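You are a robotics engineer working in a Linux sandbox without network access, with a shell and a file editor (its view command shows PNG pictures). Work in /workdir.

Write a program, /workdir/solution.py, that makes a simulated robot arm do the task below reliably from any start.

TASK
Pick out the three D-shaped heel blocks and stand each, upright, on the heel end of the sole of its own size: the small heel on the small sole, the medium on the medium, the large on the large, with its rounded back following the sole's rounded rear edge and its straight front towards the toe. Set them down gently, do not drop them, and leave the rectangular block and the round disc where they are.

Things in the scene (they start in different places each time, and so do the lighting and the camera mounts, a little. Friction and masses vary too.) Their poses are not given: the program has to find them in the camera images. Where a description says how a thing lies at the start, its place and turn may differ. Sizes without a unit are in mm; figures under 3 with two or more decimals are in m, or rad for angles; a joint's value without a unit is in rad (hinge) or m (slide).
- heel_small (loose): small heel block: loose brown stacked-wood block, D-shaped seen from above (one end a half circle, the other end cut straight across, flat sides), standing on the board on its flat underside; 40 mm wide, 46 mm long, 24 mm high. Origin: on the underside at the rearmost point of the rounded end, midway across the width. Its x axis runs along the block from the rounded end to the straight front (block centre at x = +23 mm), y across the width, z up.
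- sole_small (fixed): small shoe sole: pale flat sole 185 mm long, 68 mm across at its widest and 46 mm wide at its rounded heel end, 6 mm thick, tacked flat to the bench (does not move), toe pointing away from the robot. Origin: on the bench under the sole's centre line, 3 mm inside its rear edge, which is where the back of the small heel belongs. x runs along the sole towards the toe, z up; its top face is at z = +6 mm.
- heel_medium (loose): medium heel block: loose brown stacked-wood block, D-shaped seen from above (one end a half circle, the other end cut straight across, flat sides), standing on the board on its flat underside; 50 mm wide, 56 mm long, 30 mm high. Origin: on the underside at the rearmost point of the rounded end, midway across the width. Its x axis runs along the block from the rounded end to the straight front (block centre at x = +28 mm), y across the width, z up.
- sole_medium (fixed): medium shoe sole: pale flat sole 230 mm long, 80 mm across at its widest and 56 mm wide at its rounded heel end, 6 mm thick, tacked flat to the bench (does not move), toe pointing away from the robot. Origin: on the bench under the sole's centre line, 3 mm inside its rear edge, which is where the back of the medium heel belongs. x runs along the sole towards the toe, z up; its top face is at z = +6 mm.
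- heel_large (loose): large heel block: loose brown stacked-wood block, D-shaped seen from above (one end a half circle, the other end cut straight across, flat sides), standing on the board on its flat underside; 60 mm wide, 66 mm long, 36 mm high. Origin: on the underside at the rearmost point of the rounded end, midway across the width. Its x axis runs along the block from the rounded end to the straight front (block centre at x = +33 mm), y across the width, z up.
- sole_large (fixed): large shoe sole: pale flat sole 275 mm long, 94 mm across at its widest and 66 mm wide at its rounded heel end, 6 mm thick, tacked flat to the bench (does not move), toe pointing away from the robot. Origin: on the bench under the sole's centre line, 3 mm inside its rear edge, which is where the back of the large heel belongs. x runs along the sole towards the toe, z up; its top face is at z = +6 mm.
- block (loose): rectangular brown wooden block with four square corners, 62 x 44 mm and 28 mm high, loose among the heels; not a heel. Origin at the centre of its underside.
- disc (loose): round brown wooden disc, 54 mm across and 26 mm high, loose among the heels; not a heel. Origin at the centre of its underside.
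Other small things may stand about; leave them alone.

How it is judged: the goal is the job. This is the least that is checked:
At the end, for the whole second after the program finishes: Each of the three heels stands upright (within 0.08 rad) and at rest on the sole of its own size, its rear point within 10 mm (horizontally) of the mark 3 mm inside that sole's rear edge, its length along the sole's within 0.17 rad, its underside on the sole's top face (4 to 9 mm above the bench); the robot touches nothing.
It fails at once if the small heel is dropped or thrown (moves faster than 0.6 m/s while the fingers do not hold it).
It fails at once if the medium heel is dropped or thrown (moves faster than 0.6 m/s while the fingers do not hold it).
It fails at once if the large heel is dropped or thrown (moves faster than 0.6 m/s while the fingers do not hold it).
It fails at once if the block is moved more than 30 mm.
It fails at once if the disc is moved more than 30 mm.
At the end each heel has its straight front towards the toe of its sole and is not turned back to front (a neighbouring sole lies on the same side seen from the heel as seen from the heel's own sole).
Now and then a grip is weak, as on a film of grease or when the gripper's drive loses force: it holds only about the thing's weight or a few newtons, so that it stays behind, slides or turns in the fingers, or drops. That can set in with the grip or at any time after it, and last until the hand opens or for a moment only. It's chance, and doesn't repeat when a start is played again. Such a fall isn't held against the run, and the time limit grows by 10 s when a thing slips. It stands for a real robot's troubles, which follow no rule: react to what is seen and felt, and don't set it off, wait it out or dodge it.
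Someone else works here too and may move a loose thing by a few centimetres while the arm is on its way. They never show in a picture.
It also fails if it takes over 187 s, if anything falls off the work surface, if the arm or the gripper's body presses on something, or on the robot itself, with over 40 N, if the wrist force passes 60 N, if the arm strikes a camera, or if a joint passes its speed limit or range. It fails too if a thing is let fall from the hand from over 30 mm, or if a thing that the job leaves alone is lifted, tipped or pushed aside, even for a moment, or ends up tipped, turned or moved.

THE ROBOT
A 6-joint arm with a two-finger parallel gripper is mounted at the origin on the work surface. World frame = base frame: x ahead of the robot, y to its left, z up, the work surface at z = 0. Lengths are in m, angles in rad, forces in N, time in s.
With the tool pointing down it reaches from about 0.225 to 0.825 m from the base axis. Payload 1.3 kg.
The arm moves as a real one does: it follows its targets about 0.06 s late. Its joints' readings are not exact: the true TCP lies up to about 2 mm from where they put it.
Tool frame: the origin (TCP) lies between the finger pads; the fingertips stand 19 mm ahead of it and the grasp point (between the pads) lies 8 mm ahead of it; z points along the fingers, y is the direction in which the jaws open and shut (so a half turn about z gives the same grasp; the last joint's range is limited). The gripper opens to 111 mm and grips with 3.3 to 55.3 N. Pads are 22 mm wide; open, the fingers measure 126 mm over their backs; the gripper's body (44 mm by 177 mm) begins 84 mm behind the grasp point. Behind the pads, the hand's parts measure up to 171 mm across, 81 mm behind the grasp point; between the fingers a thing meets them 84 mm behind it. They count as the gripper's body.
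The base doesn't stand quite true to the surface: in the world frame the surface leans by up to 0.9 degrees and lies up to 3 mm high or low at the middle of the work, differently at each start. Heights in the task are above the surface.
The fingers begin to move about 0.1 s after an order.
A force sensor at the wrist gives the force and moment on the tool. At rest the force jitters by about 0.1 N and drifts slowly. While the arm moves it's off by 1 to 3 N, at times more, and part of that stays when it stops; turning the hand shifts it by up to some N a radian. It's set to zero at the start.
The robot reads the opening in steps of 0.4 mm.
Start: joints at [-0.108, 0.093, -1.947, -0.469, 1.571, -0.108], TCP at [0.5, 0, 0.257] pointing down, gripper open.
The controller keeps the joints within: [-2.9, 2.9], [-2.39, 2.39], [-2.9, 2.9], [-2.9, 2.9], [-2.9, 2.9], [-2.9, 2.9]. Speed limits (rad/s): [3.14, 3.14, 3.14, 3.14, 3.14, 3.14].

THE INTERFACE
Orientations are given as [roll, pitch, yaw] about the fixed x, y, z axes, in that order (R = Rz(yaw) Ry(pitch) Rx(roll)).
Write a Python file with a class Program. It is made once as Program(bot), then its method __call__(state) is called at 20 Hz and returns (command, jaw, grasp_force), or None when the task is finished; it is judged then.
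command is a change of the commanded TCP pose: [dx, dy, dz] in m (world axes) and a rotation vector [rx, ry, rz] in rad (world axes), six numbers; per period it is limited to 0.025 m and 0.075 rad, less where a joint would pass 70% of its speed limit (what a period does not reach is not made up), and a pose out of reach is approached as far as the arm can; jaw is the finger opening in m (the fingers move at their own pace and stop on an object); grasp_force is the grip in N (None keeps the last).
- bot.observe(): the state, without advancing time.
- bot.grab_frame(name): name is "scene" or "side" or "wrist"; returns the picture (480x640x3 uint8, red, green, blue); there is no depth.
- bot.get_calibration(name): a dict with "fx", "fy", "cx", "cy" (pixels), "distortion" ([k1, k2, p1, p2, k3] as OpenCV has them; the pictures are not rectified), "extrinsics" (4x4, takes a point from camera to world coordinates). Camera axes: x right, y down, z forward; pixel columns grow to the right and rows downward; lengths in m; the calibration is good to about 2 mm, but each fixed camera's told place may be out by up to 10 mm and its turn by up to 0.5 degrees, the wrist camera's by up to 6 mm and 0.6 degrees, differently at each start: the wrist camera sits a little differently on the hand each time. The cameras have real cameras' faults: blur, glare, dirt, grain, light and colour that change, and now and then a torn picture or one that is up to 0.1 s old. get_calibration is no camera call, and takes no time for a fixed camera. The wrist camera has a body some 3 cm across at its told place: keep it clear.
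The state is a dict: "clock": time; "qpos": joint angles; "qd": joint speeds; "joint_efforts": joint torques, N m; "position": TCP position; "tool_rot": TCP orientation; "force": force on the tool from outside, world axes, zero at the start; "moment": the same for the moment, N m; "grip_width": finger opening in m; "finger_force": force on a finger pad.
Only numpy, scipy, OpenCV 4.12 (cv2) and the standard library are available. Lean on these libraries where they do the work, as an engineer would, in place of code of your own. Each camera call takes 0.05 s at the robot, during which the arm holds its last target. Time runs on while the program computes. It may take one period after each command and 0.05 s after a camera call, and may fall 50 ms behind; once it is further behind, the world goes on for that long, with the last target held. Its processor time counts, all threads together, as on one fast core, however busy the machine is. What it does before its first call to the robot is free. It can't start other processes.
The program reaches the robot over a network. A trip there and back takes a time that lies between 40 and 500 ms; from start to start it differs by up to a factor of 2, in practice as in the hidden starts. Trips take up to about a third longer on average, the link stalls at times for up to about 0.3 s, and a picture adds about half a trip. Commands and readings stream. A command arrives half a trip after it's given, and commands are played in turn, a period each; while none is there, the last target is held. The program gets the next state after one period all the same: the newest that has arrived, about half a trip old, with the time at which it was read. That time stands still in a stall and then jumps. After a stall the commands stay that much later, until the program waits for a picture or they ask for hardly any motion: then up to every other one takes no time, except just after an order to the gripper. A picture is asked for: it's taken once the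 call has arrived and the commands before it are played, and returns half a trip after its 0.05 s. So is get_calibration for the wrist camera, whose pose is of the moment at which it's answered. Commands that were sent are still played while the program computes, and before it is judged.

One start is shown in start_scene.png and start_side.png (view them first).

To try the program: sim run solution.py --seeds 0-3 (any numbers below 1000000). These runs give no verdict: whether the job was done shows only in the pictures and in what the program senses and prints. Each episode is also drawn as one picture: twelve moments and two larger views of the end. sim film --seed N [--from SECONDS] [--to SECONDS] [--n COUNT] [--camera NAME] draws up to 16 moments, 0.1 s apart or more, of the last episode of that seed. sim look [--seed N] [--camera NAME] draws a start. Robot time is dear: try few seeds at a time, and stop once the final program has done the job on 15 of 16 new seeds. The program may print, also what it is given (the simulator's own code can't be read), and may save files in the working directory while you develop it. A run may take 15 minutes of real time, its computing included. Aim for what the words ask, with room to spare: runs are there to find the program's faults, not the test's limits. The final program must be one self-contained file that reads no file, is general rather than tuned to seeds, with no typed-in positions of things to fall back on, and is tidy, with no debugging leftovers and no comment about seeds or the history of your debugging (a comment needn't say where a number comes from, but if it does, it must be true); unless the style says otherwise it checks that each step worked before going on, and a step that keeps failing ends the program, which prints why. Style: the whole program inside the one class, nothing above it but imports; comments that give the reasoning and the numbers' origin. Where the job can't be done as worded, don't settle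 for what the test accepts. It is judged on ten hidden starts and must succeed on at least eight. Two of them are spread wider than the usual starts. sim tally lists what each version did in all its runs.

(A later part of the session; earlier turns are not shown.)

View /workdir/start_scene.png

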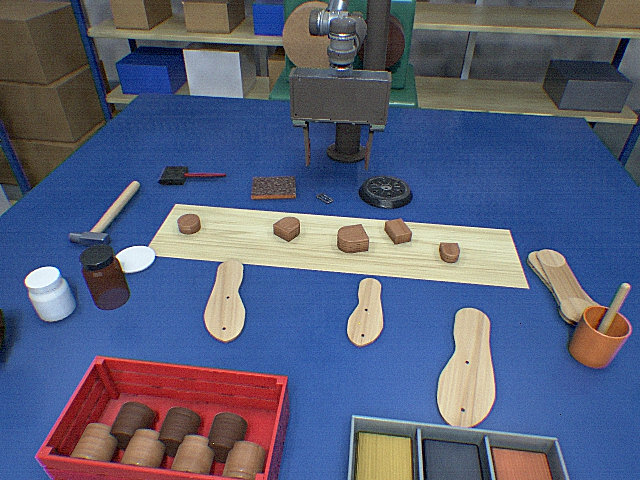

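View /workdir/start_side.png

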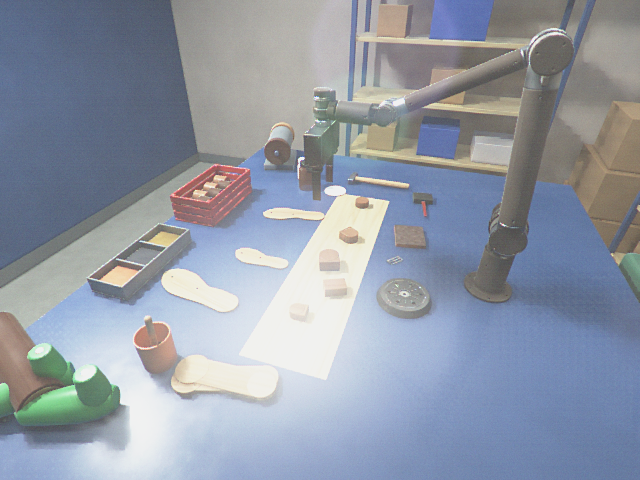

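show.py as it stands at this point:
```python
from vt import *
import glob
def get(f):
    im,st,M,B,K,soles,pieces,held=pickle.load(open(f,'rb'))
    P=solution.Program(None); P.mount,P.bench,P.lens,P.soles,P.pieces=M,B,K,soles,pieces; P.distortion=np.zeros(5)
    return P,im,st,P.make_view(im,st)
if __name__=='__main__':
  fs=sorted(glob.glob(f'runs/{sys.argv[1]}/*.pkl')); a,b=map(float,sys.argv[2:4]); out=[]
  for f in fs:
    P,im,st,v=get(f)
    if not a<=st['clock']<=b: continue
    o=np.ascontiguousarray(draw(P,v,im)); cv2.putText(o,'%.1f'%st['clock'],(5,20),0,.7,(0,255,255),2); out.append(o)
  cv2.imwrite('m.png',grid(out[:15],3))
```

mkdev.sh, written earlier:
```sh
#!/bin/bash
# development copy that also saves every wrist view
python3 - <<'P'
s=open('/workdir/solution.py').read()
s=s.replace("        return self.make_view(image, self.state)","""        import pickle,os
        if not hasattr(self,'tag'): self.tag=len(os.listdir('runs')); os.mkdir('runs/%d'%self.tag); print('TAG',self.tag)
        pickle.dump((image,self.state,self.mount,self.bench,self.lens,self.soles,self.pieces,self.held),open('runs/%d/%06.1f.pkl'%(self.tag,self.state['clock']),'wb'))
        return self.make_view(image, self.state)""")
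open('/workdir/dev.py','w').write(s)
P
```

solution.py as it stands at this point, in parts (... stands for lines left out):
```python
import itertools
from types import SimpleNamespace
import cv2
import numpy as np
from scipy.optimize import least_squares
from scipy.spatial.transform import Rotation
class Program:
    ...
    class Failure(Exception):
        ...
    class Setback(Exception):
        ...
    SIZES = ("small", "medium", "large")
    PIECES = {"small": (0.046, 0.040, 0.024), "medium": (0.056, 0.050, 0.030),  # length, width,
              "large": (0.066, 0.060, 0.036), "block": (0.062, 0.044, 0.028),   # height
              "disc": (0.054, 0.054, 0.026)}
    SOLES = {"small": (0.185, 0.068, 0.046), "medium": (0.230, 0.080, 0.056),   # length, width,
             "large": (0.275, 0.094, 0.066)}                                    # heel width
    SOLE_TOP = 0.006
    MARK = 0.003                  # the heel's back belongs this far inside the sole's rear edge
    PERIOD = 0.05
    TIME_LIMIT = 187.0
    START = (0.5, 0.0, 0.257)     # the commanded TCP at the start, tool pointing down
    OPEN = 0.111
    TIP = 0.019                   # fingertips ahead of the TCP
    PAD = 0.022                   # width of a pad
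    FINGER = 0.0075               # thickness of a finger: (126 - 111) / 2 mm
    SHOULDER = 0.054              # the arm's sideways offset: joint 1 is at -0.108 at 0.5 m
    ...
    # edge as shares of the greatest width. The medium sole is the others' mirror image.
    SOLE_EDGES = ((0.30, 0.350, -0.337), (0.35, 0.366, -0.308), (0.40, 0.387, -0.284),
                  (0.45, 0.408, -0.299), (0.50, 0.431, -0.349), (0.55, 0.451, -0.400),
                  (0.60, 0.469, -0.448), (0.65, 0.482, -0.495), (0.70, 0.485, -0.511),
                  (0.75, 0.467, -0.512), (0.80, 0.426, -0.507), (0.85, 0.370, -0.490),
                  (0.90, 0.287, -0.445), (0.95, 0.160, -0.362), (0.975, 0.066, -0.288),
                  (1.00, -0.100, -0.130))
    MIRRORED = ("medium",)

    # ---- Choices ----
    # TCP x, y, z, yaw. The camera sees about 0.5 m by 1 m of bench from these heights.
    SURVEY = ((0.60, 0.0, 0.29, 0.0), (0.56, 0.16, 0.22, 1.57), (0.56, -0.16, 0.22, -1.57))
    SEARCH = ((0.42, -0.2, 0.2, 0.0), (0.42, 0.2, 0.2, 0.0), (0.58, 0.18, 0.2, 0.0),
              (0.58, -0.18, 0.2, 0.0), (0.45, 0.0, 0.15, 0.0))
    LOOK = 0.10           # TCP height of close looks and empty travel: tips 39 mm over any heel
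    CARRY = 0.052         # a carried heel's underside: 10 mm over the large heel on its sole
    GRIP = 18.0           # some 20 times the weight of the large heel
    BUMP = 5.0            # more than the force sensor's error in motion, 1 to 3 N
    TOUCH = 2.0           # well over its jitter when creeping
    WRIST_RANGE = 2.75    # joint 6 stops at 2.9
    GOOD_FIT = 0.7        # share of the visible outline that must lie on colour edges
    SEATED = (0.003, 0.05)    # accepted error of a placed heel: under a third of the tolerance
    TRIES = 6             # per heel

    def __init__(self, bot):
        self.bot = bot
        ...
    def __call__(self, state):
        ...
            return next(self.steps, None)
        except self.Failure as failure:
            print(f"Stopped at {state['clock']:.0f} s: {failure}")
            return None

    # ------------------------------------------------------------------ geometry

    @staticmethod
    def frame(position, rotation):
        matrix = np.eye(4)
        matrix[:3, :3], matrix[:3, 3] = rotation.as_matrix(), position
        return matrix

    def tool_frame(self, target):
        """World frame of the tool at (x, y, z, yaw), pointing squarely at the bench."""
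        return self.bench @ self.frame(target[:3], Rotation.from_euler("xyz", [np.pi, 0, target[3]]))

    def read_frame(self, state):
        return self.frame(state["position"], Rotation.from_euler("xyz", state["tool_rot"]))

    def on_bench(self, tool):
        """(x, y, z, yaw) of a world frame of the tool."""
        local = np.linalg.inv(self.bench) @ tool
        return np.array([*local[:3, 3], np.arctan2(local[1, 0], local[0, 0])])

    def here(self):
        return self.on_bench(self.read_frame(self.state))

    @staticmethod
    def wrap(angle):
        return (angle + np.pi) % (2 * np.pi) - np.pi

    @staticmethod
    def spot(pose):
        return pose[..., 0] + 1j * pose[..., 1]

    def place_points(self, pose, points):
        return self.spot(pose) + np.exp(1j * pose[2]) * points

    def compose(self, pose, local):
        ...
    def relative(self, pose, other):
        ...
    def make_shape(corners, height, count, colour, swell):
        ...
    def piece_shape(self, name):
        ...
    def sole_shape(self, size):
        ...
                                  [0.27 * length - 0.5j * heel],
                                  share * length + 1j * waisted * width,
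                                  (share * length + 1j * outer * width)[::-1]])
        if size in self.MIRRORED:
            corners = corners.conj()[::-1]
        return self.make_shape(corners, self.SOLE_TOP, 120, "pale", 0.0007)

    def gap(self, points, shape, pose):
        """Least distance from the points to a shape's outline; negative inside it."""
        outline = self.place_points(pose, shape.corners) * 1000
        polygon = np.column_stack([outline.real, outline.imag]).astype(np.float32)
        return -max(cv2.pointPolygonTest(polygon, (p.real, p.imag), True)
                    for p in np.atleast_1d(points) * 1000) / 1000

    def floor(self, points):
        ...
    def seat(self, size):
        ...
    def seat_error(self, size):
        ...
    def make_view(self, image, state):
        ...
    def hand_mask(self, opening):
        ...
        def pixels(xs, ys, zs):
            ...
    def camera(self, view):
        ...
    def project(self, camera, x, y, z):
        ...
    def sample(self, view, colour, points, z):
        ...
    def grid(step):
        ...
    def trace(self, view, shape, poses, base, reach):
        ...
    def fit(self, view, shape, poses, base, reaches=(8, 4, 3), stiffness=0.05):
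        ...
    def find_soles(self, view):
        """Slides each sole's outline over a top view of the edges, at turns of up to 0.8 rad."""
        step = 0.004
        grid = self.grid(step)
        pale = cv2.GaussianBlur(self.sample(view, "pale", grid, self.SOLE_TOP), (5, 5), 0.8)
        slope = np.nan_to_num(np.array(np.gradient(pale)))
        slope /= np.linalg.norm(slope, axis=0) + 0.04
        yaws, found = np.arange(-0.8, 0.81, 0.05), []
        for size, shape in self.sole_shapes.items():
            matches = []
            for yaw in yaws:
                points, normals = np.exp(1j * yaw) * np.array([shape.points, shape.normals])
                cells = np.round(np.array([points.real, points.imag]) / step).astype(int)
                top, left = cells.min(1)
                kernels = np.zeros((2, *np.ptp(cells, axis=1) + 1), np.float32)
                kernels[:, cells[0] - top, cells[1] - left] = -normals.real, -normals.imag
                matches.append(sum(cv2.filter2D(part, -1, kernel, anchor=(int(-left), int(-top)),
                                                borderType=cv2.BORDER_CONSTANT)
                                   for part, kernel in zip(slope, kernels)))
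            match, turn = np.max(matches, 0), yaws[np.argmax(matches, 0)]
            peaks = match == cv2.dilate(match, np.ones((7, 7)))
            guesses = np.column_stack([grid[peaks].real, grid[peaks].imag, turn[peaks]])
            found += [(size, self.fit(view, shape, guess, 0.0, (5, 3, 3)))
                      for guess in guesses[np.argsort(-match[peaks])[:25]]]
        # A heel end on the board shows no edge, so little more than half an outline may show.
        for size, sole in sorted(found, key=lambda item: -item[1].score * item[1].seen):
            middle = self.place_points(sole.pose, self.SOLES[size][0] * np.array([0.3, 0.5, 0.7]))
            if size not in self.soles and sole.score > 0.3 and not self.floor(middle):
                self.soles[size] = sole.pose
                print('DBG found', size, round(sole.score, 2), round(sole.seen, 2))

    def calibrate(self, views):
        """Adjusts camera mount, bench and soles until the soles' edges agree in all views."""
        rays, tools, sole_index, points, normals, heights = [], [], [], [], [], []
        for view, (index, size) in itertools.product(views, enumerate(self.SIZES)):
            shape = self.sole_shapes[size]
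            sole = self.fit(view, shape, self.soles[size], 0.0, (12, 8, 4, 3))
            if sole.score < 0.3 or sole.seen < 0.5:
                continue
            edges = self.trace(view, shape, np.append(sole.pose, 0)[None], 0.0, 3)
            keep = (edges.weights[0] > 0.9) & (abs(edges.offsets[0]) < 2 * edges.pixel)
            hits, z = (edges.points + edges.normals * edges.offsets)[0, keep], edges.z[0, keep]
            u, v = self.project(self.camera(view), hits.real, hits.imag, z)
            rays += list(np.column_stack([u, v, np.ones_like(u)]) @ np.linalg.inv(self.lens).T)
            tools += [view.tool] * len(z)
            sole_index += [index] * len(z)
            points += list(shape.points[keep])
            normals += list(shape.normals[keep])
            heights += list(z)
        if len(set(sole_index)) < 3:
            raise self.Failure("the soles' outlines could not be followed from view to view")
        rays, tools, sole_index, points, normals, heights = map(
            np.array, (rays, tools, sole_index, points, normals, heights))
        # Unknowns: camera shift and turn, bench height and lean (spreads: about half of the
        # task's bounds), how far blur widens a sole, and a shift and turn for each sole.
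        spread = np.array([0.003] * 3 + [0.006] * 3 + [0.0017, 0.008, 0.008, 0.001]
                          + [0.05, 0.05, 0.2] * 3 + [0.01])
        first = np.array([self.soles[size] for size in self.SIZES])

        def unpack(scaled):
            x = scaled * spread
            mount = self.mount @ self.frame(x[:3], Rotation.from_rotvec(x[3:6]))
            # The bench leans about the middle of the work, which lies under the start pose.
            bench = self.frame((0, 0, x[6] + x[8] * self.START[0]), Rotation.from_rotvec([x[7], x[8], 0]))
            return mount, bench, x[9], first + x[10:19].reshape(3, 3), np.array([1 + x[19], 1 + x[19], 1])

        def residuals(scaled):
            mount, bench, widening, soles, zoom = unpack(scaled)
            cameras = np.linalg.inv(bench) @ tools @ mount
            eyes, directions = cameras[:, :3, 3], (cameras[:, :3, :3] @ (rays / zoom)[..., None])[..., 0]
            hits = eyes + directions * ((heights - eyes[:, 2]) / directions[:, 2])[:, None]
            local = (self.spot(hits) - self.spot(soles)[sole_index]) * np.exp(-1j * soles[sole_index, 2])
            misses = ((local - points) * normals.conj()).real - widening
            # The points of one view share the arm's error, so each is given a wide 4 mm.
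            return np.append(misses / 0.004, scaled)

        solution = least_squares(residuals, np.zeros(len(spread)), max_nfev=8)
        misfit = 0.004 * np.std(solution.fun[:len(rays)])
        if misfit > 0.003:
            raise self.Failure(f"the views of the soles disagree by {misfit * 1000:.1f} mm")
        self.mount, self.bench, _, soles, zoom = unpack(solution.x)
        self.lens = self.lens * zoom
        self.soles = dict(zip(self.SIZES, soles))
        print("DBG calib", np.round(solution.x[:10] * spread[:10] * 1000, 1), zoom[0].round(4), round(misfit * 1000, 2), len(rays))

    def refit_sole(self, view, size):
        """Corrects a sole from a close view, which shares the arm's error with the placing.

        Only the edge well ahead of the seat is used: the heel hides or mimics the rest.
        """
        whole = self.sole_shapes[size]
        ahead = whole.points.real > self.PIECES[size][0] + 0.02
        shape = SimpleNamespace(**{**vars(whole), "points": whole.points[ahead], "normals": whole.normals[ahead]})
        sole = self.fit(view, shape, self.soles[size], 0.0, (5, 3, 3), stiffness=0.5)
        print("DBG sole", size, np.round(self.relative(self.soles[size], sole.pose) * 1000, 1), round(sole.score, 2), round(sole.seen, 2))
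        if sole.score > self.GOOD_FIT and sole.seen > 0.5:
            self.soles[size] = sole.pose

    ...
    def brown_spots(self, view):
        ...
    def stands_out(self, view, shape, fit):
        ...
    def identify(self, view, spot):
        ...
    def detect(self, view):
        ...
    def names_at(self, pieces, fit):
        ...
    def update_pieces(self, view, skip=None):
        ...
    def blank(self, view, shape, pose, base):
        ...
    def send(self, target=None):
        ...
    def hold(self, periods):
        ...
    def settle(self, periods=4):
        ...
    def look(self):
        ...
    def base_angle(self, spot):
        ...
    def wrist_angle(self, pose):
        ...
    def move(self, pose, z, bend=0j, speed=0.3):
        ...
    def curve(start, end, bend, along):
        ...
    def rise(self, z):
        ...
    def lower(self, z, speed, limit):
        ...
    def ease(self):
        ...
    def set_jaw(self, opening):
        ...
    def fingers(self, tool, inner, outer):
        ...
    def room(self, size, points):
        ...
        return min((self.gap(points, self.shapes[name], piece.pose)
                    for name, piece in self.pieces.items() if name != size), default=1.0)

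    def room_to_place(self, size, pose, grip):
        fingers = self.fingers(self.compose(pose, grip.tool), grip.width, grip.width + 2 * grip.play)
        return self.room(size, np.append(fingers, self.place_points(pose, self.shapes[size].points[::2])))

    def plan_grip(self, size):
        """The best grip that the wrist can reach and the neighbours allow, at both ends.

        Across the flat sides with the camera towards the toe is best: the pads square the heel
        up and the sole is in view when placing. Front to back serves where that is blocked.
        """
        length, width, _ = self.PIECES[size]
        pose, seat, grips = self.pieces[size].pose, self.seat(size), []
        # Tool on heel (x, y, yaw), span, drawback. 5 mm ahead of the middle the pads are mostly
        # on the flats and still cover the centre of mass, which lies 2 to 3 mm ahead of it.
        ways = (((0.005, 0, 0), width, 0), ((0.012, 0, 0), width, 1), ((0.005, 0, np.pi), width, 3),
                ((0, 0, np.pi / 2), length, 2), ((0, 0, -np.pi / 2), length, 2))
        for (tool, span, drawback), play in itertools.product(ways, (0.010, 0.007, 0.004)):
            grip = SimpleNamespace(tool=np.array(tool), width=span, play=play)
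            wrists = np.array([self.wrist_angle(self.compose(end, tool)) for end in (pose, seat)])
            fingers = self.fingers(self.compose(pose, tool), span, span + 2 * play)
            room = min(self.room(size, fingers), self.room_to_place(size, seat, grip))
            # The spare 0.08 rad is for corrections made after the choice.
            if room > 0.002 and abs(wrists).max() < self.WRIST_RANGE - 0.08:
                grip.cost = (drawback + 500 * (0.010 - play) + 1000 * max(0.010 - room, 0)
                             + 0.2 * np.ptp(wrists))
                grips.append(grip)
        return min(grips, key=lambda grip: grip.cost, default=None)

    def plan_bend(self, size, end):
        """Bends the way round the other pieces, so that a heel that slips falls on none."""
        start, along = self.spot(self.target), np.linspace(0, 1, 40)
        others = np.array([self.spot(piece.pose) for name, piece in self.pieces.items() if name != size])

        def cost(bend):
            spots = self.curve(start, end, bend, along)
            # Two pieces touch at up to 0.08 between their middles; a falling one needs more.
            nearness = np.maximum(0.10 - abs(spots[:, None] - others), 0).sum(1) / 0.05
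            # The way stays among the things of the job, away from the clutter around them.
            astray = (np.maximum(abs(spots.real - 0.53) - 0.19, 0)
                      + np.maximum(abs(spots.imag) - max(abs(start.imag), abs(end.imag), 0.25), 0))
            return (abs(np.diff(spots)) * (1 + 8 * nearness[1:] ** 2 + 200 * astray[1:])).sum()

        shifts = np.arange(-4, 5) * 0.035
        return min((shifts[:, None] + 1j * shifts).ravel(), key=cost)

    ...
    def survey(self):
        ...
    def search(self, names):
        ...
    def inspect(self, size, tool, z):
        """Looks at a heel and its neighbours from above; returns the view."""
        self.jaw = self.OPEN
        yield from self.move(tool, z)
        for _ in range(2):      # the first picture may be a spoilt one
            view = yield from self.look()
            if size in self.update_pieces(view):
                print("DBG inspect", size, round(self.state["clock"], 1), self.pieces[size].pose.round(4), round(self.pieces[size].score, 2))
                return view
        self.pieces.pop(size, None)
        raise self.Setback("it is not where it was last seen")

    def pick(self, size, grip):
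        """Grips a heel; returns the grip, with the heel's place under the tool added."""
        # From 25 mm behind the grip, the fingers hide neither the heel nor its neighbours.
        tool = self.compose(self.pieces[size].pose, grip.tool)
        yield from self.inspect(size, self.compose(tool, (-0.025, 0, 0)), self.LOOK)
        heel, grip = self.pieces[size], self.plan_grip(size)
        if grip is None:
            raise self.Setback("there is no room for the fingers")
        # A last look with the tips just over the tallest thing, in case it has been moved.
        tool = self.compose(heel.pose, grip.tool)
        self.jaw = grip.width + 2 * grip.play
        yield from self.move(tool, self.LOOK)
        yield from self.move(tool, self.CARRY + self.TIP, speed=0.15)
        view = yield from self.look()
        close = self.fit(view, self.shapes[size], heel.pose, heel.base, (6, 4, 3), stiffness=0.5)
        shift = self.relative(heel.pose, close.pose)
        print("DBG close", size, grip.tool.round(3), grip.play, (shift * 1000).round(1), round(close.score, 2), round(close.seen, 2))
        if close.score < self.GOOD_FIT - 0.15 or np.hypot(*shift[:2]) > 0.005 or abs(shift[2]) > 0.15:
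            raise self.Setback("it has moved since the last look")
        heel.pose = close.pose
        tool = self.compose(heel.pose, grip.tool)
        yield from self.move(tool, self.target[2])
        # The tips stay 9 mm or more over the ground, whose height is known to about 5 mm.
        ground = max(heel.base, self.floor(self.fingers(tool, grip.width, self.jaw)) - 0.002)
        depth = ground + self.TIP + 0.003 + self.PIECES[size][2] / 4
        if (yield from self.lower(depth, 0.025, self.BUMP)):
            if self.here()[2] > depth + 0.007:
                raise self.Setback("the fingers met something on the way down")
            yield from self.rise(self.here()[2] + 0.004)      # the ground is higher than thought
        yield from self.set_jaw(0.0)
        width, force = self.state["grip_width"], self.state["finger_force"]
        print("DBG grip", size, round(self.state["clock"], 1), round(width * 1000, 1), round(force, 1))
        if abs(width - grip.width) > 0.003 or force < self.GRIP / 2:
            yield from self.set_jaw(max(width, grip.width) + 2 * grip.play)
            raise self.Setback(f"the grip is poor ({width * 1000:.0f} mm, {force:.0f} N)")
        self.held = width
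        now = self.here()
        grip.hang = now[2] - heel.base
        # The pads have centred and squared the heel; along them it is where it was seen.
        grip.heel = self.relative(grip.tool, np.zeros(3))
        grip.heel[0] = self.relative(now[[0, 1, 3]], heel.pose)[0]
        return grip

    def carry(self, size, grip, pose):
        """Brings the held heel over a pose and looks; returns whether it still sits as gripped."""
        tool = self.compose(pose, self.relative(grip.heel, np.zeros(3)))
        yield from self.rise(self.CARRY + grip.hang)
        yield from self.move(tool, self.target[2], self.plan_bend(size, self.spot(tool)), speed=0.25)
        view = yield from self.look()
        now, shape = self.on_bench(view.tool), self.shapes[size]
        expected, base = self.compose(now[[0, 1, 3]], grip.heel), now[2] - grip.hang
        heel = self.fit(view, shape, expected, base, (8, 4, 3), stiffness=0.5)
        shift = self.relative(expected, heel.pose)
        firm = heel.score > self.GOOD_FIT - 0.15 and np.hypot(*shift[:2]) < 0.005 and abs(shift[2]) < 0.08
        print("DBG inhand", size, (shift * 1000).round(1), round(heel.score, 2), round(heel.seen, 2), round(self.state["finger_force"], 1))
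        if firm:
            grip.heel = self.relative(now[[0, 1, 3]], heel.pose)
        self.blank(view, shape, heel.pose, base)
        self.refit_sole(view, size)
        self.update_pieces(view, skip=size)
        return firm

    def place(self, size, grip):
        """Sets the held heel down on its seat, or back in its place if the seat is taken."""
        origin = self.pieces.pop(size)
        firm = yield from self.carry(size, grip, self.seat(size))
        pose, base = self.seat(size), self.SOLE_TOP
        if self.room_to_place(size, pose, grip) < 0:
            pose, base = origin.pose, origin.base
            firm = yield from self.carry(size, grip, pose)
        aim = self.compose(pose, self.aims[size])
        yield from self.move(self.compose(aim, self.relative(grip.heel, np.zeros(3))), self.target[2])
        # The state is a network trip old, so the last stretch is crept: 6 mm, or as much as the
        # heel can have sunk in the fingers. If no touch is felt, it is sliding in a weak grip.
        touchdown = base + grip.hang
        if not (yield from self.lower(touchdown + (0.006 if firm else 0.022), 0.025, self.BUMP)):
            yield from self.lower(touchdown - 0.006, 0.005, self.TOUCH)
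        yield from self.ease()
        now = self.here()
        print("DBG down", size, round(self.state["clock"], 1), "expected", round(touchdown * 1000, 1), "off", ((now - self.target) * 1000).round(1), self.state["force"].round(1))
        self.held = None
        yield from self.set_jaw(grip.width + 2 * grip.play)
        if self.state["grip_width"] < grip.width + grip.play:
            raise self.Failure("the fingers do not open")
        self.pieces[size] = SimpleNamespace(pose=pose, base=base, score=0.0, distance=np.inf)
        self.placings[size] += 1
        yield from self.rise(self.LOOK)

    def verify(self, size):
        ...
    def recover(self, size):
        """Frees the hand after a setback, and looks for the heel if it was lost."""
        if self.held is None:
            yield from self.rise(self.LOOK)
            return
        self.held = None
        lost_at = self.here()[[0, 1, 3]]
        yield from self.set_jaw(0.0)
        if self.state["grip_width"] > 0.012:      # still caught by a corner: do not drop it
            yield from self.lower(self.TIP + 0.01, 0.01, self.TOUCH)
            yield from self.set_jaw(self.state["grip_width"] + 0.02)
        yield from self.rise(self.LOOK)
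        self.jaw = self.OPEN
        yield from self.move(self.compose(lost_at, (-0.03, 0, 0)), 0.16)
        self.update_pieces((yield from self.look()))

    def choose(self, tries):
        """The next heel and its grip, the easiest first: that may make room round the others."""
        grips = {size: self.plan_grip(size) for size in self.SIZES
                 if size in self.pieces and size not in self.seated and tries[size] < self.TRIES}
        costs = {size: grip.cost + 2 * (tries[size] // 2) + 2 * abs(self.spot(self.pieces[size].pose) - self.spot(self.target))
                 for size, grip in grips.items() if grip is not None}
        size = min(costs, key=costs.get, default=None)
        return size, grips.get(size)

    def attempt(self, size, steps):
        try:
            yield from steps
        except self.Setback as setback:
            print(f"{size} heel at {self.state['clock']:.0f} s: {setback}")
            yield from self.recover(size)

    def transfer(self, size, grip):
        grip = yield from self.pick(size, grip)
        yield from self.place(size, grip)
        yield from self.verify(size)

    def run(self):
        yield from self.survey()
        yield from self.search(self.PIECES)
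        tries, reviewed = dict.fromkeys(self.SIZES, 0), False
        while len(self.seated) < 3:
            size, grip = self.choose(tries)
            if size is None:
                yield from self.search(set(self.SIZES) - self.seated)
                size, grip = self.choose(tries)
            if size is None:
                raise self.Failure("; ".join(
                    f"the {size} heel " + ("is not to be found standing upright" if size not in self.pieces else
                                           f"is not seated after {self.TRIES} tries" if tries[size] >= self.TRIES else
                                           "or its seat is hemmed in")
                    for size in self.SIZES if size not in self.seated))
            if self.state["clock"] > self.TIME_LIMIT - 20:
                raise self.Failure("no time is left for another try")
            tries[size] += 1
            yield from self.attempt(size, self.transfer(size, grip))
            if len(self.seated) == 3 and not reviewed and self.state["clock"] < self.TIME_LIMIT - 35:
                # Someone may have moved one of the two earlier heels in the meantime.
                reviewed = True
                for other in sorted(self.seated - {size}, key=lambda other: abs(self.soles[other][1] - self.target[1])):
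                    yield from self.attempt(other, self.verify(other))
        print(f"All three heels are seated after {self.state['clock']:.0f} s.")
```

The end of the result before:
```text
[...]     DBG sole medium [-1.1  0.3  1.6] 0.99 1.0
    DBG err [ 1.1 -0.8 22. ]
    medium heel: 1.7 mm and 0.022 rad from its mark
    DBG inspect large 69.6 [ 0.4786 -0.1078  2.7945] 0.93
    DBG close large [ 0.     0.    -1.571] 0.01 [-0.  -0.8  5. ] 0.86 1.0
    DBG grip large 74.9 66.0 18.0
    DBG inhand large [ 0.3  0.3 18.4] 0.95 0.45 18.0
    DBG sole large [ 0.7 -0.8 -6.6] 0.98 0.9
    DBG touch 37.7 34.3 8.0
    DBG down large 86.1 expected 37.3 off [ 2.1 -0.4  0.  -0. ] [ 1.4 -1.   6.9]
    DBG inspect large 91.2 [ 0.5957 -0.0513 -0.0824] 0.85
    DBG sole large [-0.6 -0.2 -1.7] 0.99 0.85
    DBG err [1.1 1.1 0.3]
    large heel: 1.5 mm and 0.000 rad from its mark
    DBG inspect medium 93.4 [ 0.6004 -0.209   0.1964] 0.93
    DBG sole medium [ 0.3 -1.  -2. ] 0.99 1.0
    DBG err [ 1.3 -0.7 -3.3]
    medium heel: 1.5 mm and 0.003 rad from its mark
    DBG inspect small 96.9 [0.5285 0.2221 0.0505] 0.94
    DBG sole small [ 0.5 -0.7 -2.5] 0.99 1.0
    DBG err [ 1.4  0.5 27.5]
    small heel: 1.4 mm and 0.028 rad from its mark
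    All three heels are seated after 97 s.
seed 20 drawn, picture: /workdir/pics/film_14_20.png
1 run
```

```bash
cd /workdir; cat > t4.py <<'E'
from show import *
import io,contextlib
from types import SimpleNamespace
for tag in sorted(map(int,__import__('os').listdir('runs'))):
  fs=sorted(glob.glob(f'runs/{tag}/*.pkl')); truth=get(fs[5])[0].soles
  P,im,st,v=get(fs[1]); P.soles={}; log=[]; fit=P.fit
  def spy(view,shape,*a,**k):
    r=fit(view,shape,*a,**k); size=[s for s in P.SIZES if P.sole_shapes[s] is shape]
    if size:
      f=shape.points.real>.65*P.SOLES[size[0]][0]; toe=SimpleNamespace(**{**vars(shape),'points':shape.points[f],'normals':shape.normals[f]})
      t=fit(view,toe,r.pose,0,(3,),stiffness=1000); log.append((size[0],r,t))
    return r
  P.fit=spy
  with contextlib.redirect_stdout(io.StringIO()): P.find_soles(v)
  P.soles=truth; line=f'{tag} '
  for s in P.SIZES:
    tr=[(round(r.score*r.seen,2),round(t.score*t.seen,2)) for n,r,t in log if n==s and abs(P.spot(r.pose-truth[s]))<.012]
    fa=[(round(r.score*r.seen,2),round(t.score*t.seen,2),round(r.pose[0],2),round(r.pose[1],2)) for n,r,t in log if n==s and not P.floor(P.place_points(r.pose,P.SOLES[s][0]*np.array([.3,.5,.7])))]
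    on=[(round(r.score*r.seen,2),round(t.score*t.seen,2)) for n,r,t in log if n==s and abs(P.spot(r.pose-truth[s]))>.012]
    line+=f'| {s} true {np.array(max(tr))} free {np.array(max(fa,key=lambda a:a[0]+a[1]))} any {np.array(max(on,key=sum))} '
  print(line)
E
OMP_NUM_THREADS=1 python3 t4.py
```

```text
0 | small true [1. 1.] free [0.33 0.76 0.33 0.46] any [0.33 0.76] | medium true [0.78 0.96] free [ 0.36  0.43  0.33 -0.4 ] any [0.34 0.79] | large true [0.94 0.92] free [ 0.24  0.5   0.39 -0.31] any [0.36 0.6 ] 
1 | small true [0.95 0.96] free [ 0.28  0.54  0.44 -0.4 ] any [0.47 0.61] | medium true [0.91 0.93] free [ 0.35  0.43  0.33 -0.4 ] any [0.46 0.64] | large true [0.92 0.93] free [0.42 0.25 0.44 0.48] any [0.38 0.52] 
2 | small true [0.87 0.97] free [ 0.26  0.49  0.46 -0.38] any [0.47 0.65] | medium true [0.86 0.98] free [ 0.37  0.45  0.34 -0.38] any [0.45 0.62] | large true [0.88 1.  ] free [ 0.22  0.48  0.37 -0.36] any [0.37 0.58] 
3 | small true [0.99 1.  ] free [ 0.3   0.53  0.3  -0.5 ] any [0.44 0.59] | medium true [0.82 0.98] free [ 0.31  0.52  0.3  -0.52] any [0.47 0.67] | large true [0.96 0.97] free [0.44 0.32 0.44 0.47] any [0.36 0.58] 
4 | small true [0.8 1. ] free [0.35 0.57 0.44 0.52] any [0.46 0.63] | medium true [0.96 0.98] free [0.21 0.58 0.42 0.27] any [0.42 0.56] | large true [0.98 0.98] free [ 0.22  0.47  0.36 -0.37] any [0.39 0.57] 
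5 | small true [0.95 0.91] free [ 0.28  0.51  0.45 -0.39] any [0.44 0.62] | medium true [0.77 0.99] free [ 0.29  0.57  0.26 -0.41] any [0.46 0.64] | large true [0.82 0.81] free [ 0.34  0.41  0.38 -0.34] any [0.36 0.59] 
6 | small true [0.45 0.99] free [0.35 0.29 0.4  0.41] any [0.45 0.98] | medium true [0.99 0.99] free [ 0.35  0.39  0.34 -0.39] any [0.45 0.61] | large true [0.8  0.99] free [0.39 0.21 0.46 0.47] any [0.4  0.56] 
7 | small true [0.68 1.  ] free [ 0.26  0.5   0.45 -0.39] any [0.48 0.64] | medium true [0.97 0.99] free [ 0.37  0.43  0.33 -0.4 ] any [0.47 0.65] | large true [0.92 0.99] free [ 0.2   0.43  0.36 -0.38] any [0.26 0.7 ]
```

```bash
cd /workdir; python3 - <<'E'
s=open('solution.py').read()
def rep(a,b):
    global s
    assert s.count(a)==1,(s.count(a),a)
    s=s.replace(a,b)
a=s.index("            found += [(size, self.fit(view, shape, guess"); b=s.index("    def calibrate")
s=s[:a]+'''            toe = self.ahead_of(shape, 0.65 * self.SOLES[size][0])
            for guess in guesses[np.argsort(-match[peaks])[:25]]:
                # A heel end on the pale board shows no edge, so the toe is scored again by itself.
                whole = self.fit(view, shape, guess, 0.0, (5, 3, 3))
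                front = self.fit(view, toe, whole.pose, 0.0, (3,), stiffness=1000)
                found.append((whole.score * whole.seen + front.score * front.seen, size, whole.pose))
        # In practice pictures soles scored 1.4 to 2, and anything else at most 1.15.
        for score, size, pose in sorted(found, key=lambda item: -item[0]):
            middle = self.place_points(pose, self.SOLES[size][0] * np.array([0.3, 0.5, 0.7]))
            if size not in self.soles and score > 1.2 and not self.floor(middle):
                self.soles[size] = pose
                print("DBG found", size, round(score, 2), pose.round(3))

'''+s[b:]
rep('''        whole = self.sole_shapes[size]
        ahead = whole.points.real > self.PIECES[size][0] + 0.02
        shape = SimpleNamespace(**{**vars(whole), "points": whole.points[ahead], "normals": whole.normals[ahead]})
''','''        shape = self.ahead_of(self.sole_shapes[size], self.PIECES[size][0] + 0.02)
''')
rep("if sole.score > self.GOOD_FIT and sole.seen > 0.5","if sole.score > self.FAIR_FIT and sole.seen > 0.5")
s=s.replace("self.GOOD_FIT - 0.15","self.FAIR_FIT")
rep("    SEATED = ","    FAIR_FIT = 0.52       # the same for a thing that is found where it was expected\n    SEATED = ")
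rep('''    def gap(self''','''    @staticmethod
    def ahead_of(shape, x):
        """The part of a shape's outline beyond x."""
        keep = shape.points.real > x
        return SimpleNamespace(**{**vars(shape), "points": shape.points[keep], "normals": shape.normals[keep]})

    def gap(self''')
rep("WRIST_RANGE = 2.75","WRIST_RANGE = 2.82")
rep("def plan_grip(self, size):","def plan_grip(self, size, parking=None):")
rep("""        pose, seat, grips = self.pieces[size].pose, self.seat(size), []
""","""        pose, grips = self.pieces[size].pose, []
        goal = self.seat(size) if parking is None else parking
""")
rep("width=span, play=play)","width=span, play=play, parking=parking)")
rep("for end in (pose, seat)","for end in (pose, goal)")
rep("self.room_to_place(size, seat, grip))","self.room_to_place(size, goal, grip))")
rep('''    def plan_bend''','''    def plan_parking(self, size):
        """A grip that takes a heel to open ground, from where its seat may be within reach."""
        pose = self.pieces[size].pose
        spots = (np.arange(0.40, 0.57, 0.04)[:, None] + 1j * np.arange(-0.28, 0.29, 0.04)).ravel()
        for spot in spots[np.argsort(abs(spots - self.spot(pose)))]:
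            soles = min(self.gap(spot, self.sole_shapes[name], sole) for name, sole in self.soles.items())
            # A heel's corner is up to 45 mm from its middle, and a finger takes 20 mm more.
            if min(soles, self.room(size, spot)) < 0.065:
                continue
            for turn in (0, np.pi / 2, -np.pi / 2):
                grip = self.plan_grip(size, np.array([spot.real, spot.imag, self.soles[size][2] + turn]))
                if grip is not None:
                    return grip
        return None

    def plan_bend''')
rep("""        yield from self.move(tool, z)
        for _ in range(2):      # the first picture may be a spoilt one
            view""","""        # Glare or dirt on the lens may spoil the first picture; the second is from elsewhere.
        for back in (0.0, 0.035):
            yield from self.move(self.compose(tool, (-back, 0, 0)), z + back)
            view""")
rep("self.pieces[size], self.plan_grip(size)\n","self.pieces[size], self.plan_grip(size, grip.parking)\n")
a=s.index('        """Sets the held heel down on its seat'); b=s.index("        # The state is a network trip old, so")
s=s[:a]+'''        """Sets the held heel down; returns whether that was on its seat."""
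        origin, on_seat = self.pieces.pop(size), grip.parking is None
        firm = yield from self.carry(size, grip, self.seat(size) if on_seat else grip.parking)
        if on_seat:
            pose, base = self.compose(self.seat(size), self.aims[size]), self.SOLE_TOP
        else:
            pose, base = grip.parking, 0.0
        if self.room_to_place(size, pose, grip) < 0:      # something has been put in the way
            pose, base, on_seat = origin.pose, origin.base, False
            firm = yield from self.carry(size, grip, pose)
        tool = self.compose(pose, self.relative(grip.heel, np.zeros(3)))
        tool[:2] *= 1 - self.GIVE / np.hypot(*tool[:2])
        yield from self.move(tool, self.target[2])
'''+s[b:]
rep("""        self.placings[size] += 1
        yield from self.rise(self.LOOK)
""","""        yield from self.rise(self.LOOK)
        return on_seat
""")
rep("""        yield from self.place(size, grip)
        yield from self.verify(size)
""","""        if (yield from self.place(size, grip)):
            self.placings[size] += 1
            yield from self.verify(size)
""")
rep("""    MIRRORED = ("medium",)
""","""    MIRRORED = ("medium",)

    # ---- Measured in practice runs ----
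    GIVE = 0.0015         # on touching down, the arm's give slides a heel this far from the base
""")
a=s.index("    def choose("); b=s.index("    def attempt")
s=s[:a]+'''    def choose(self, tries):
        """The next heel and its grip, the easiest first: that may make room round the others."""
        waiting = [size for size in self.SIZES
                   if size in self.pieces and size not in self.seated and tries[size] < self.TRIES]
        for plan in (self.plan_grip, self.plan_parking):
            grips = {size: plan(size) for size in waiting}
            costs = {size: grip.cost + 2 * (tries[size] // 2) + 2 * abs(self.spot(self.pieces[size].pose) - self.spot(self.target))
                     for size, grip in grips.items() if grip is not None}
            if costs:
                size = min(costs, key=costs.get)
                return size, grips[size]
        return None, None

'''+s[b:]
rep('"or its seat is hemmed in"','"is hemmed in"')
open('solution.py','w').write(s)
E
./mkdev.sh; sim run dev.py --seeds 100-105 > log1.txt; grep -E "seed|peaks|heel|TAG|Stop|found|Error|Trace" log1.txt | grep -v drawn
```

```text
seed 100: ran (115.43 s, 3.8 s of it while the program computed)
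  peaks (forces smoothed over 0.04 s; joint_speed as a share of its limit): {'wrist_N': 10.27, 'joint_speed': 0.41}
    TAG 11
    DBG found medium 1.98 [0.642 0.254 0.132]
    DBG found large 1.77 [ 0.521 -0.036 -0.097]
    DBG found small 1.69 [ 0.501 -0.253 -0.199]
    large heel: 0.7 mm and 0.015 rad from its mark
    medium heel: 1.2 mm and 0.033 rad from its mark
    small heel: 3.2 mm and 0.046 rad from its mark
    small heel: 1.9 mm and 0.015 rad from its mark
    large heel: 0.7 mm and 0.028 rad from its mark
    medium heel: 1.4 mm and 0.035 rad from its mark
    All three heels are seated after 114 s.
seed 101: ran (129.34 s, 5.03 s of it while the program computed)
  peaks (forces smoothed over 0.04 s; joint_speed as a share of its limit): {'wrist_N': 9.81, 'joint_speed': 0.45}
    TAG 8
    DBG found small 1.97 [ 0.631 -0.247  0.038]
    DBG found large 1.79 [0.516 0.322 0.085]
    DBG found medium 1.59 [ 0.472  0.052 -0.053]
    large heel: 2.1 mm and 0.033 rad from its mark
    medium heel: 1.0 mm and 0.034 rad from its mark
    small heel: 1.2 mm and 0.076 rad from its mark
    small heel: 2.6 mm and 0.058 rad from its mark
    medium heel: 1.5 mm and 0.081 rad from its mark
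    large heel: 2.3 mm and 0.032 rad from its mark
    medium heel: 1.5 mm and 0.064 rad from its mark
    All three heels are seated after 128 s.
seed 102: ran (134.51 s, 4.42 s of it while the program computed)
  peaks (forces smoothed over 0.04 s; joint_speed as a share of its limit): {'wrist_N': 8.63, 'joint_speed': 0.44}; upsets: ['heel_small was moved 26 mm at 8.5 s']
    TAG 10
    DBG found small 1.96 [ 0.693  0.067 -0.083]
    DBG found medium 1.94 [ 0.667 -0.156  0.009]
    DBG found large 1.82 [ 0.544  0.303 -0.064]
    large heel: 4.2 mm and 0.010 rad from its mark
    large heel: 4.2 mm and 0.004 rad from its mark
    small heel at 79 s: the grip is poor (40 mm, 2 N)
    small heel: 2.2 mm and 0.025 rad from its mark
    medium heel: 0.4 mm and 0.005 rad from its mark
    small heel: 2.2 mm and 0.012 rad from its mark
    large heel: 4.5 mm and 0.003 rad from its mark
    All three heels are seated after 133 s.
seed 103: ran (127.24 s, 4.05 s of it while the program computed)
  peaks (forces smoothed over 0.04 s; joint_speed as a share of its limit): {'wrist_N': 9.26, 'joint_speed': 0.35}; upsets: ['heel_small was moved 18 mm at 5.0 s']
    TAG 9
    DBG found large 1.98 [ 0.609 -0.014  0.088]
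    DBG found medium 1.97 [0.643 0.314 0.044]
    DBG found small 1.61 [ 0.49  -0.147  0.128]
    small heel: 1.2 mm and 0.012 rad from its mark
    medium heel at 48 s: it slipped from the fingers
    medium heel: 6.2 mm and 0.034 rad from its mark
    medium heel: 4.1 mm and 0.002 rad from its mark
    large heel: 2.2 mm and 0.003 rad from its mark
    small heel: 0.5 mm and 0.009 rad from its mark
    medium heel: 3.9 mm and 0.014 rad from its mark
    All three heels are seated after 126 s.
seed 104: ran (88.74 s, 3.62 s of it while the program computed)
  peaks (forces smoothed over 0.04 s; joint_speed as a share of its limit): {'wrist_N': 7.81, 'joint_speed': 0.35}
    TAG 12
    DBG found small 1.92 [ 0.563  0.214 -0.155]
    DBG found large 1.85 [0.541 0.066 0.011]
    DBG found medium 1.84 [ 0.638 -0.319 -0.045]
    small heel: 0.4 mm and 0.001 rad from its mark
    medium heel: 2.3 mm and 0.040 rad from its mark
    large heel: 1.2 mm and 0.033 rad from its mark
    small heel: 0.6 mm and 0.034 rad from its mark
    medium heel: 2.1 mm and 0.045 rad from its mark
    All three heels are seated after 87 s.
seed 105: ran (95.55 s, 3.73 s of it while the program computed)
  peaks (forces smoothed over 0.04 s; joint_speed as a share of its limit): {'wrist_N': 9.07, 'joint_speed': 0.42}; upsets: ['heel_small was moved 29 mm at 16.4 s']
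    TAG 13
    DBG found small 1.99 [ 0.667 -0.129  0.013]
    DBG found medium 1.98 [ 0.654  0.264 -0.001]
    DBG found large 1.98 [ 0.605 -0.263  0.104]
    large heel: 0.8 mm and 0.001 rad from its mark
    small heel: 1.1 mm and 0.004 rad from its mark
    medium heel: 1.1 mm and 0.008 rad from its mark
    small heel: 0.9 mm and 0.006 rad from its mark
    large heel: 0.8 mm and 0.009 rad from its mark
    All three heels are seated after 94 s.
```

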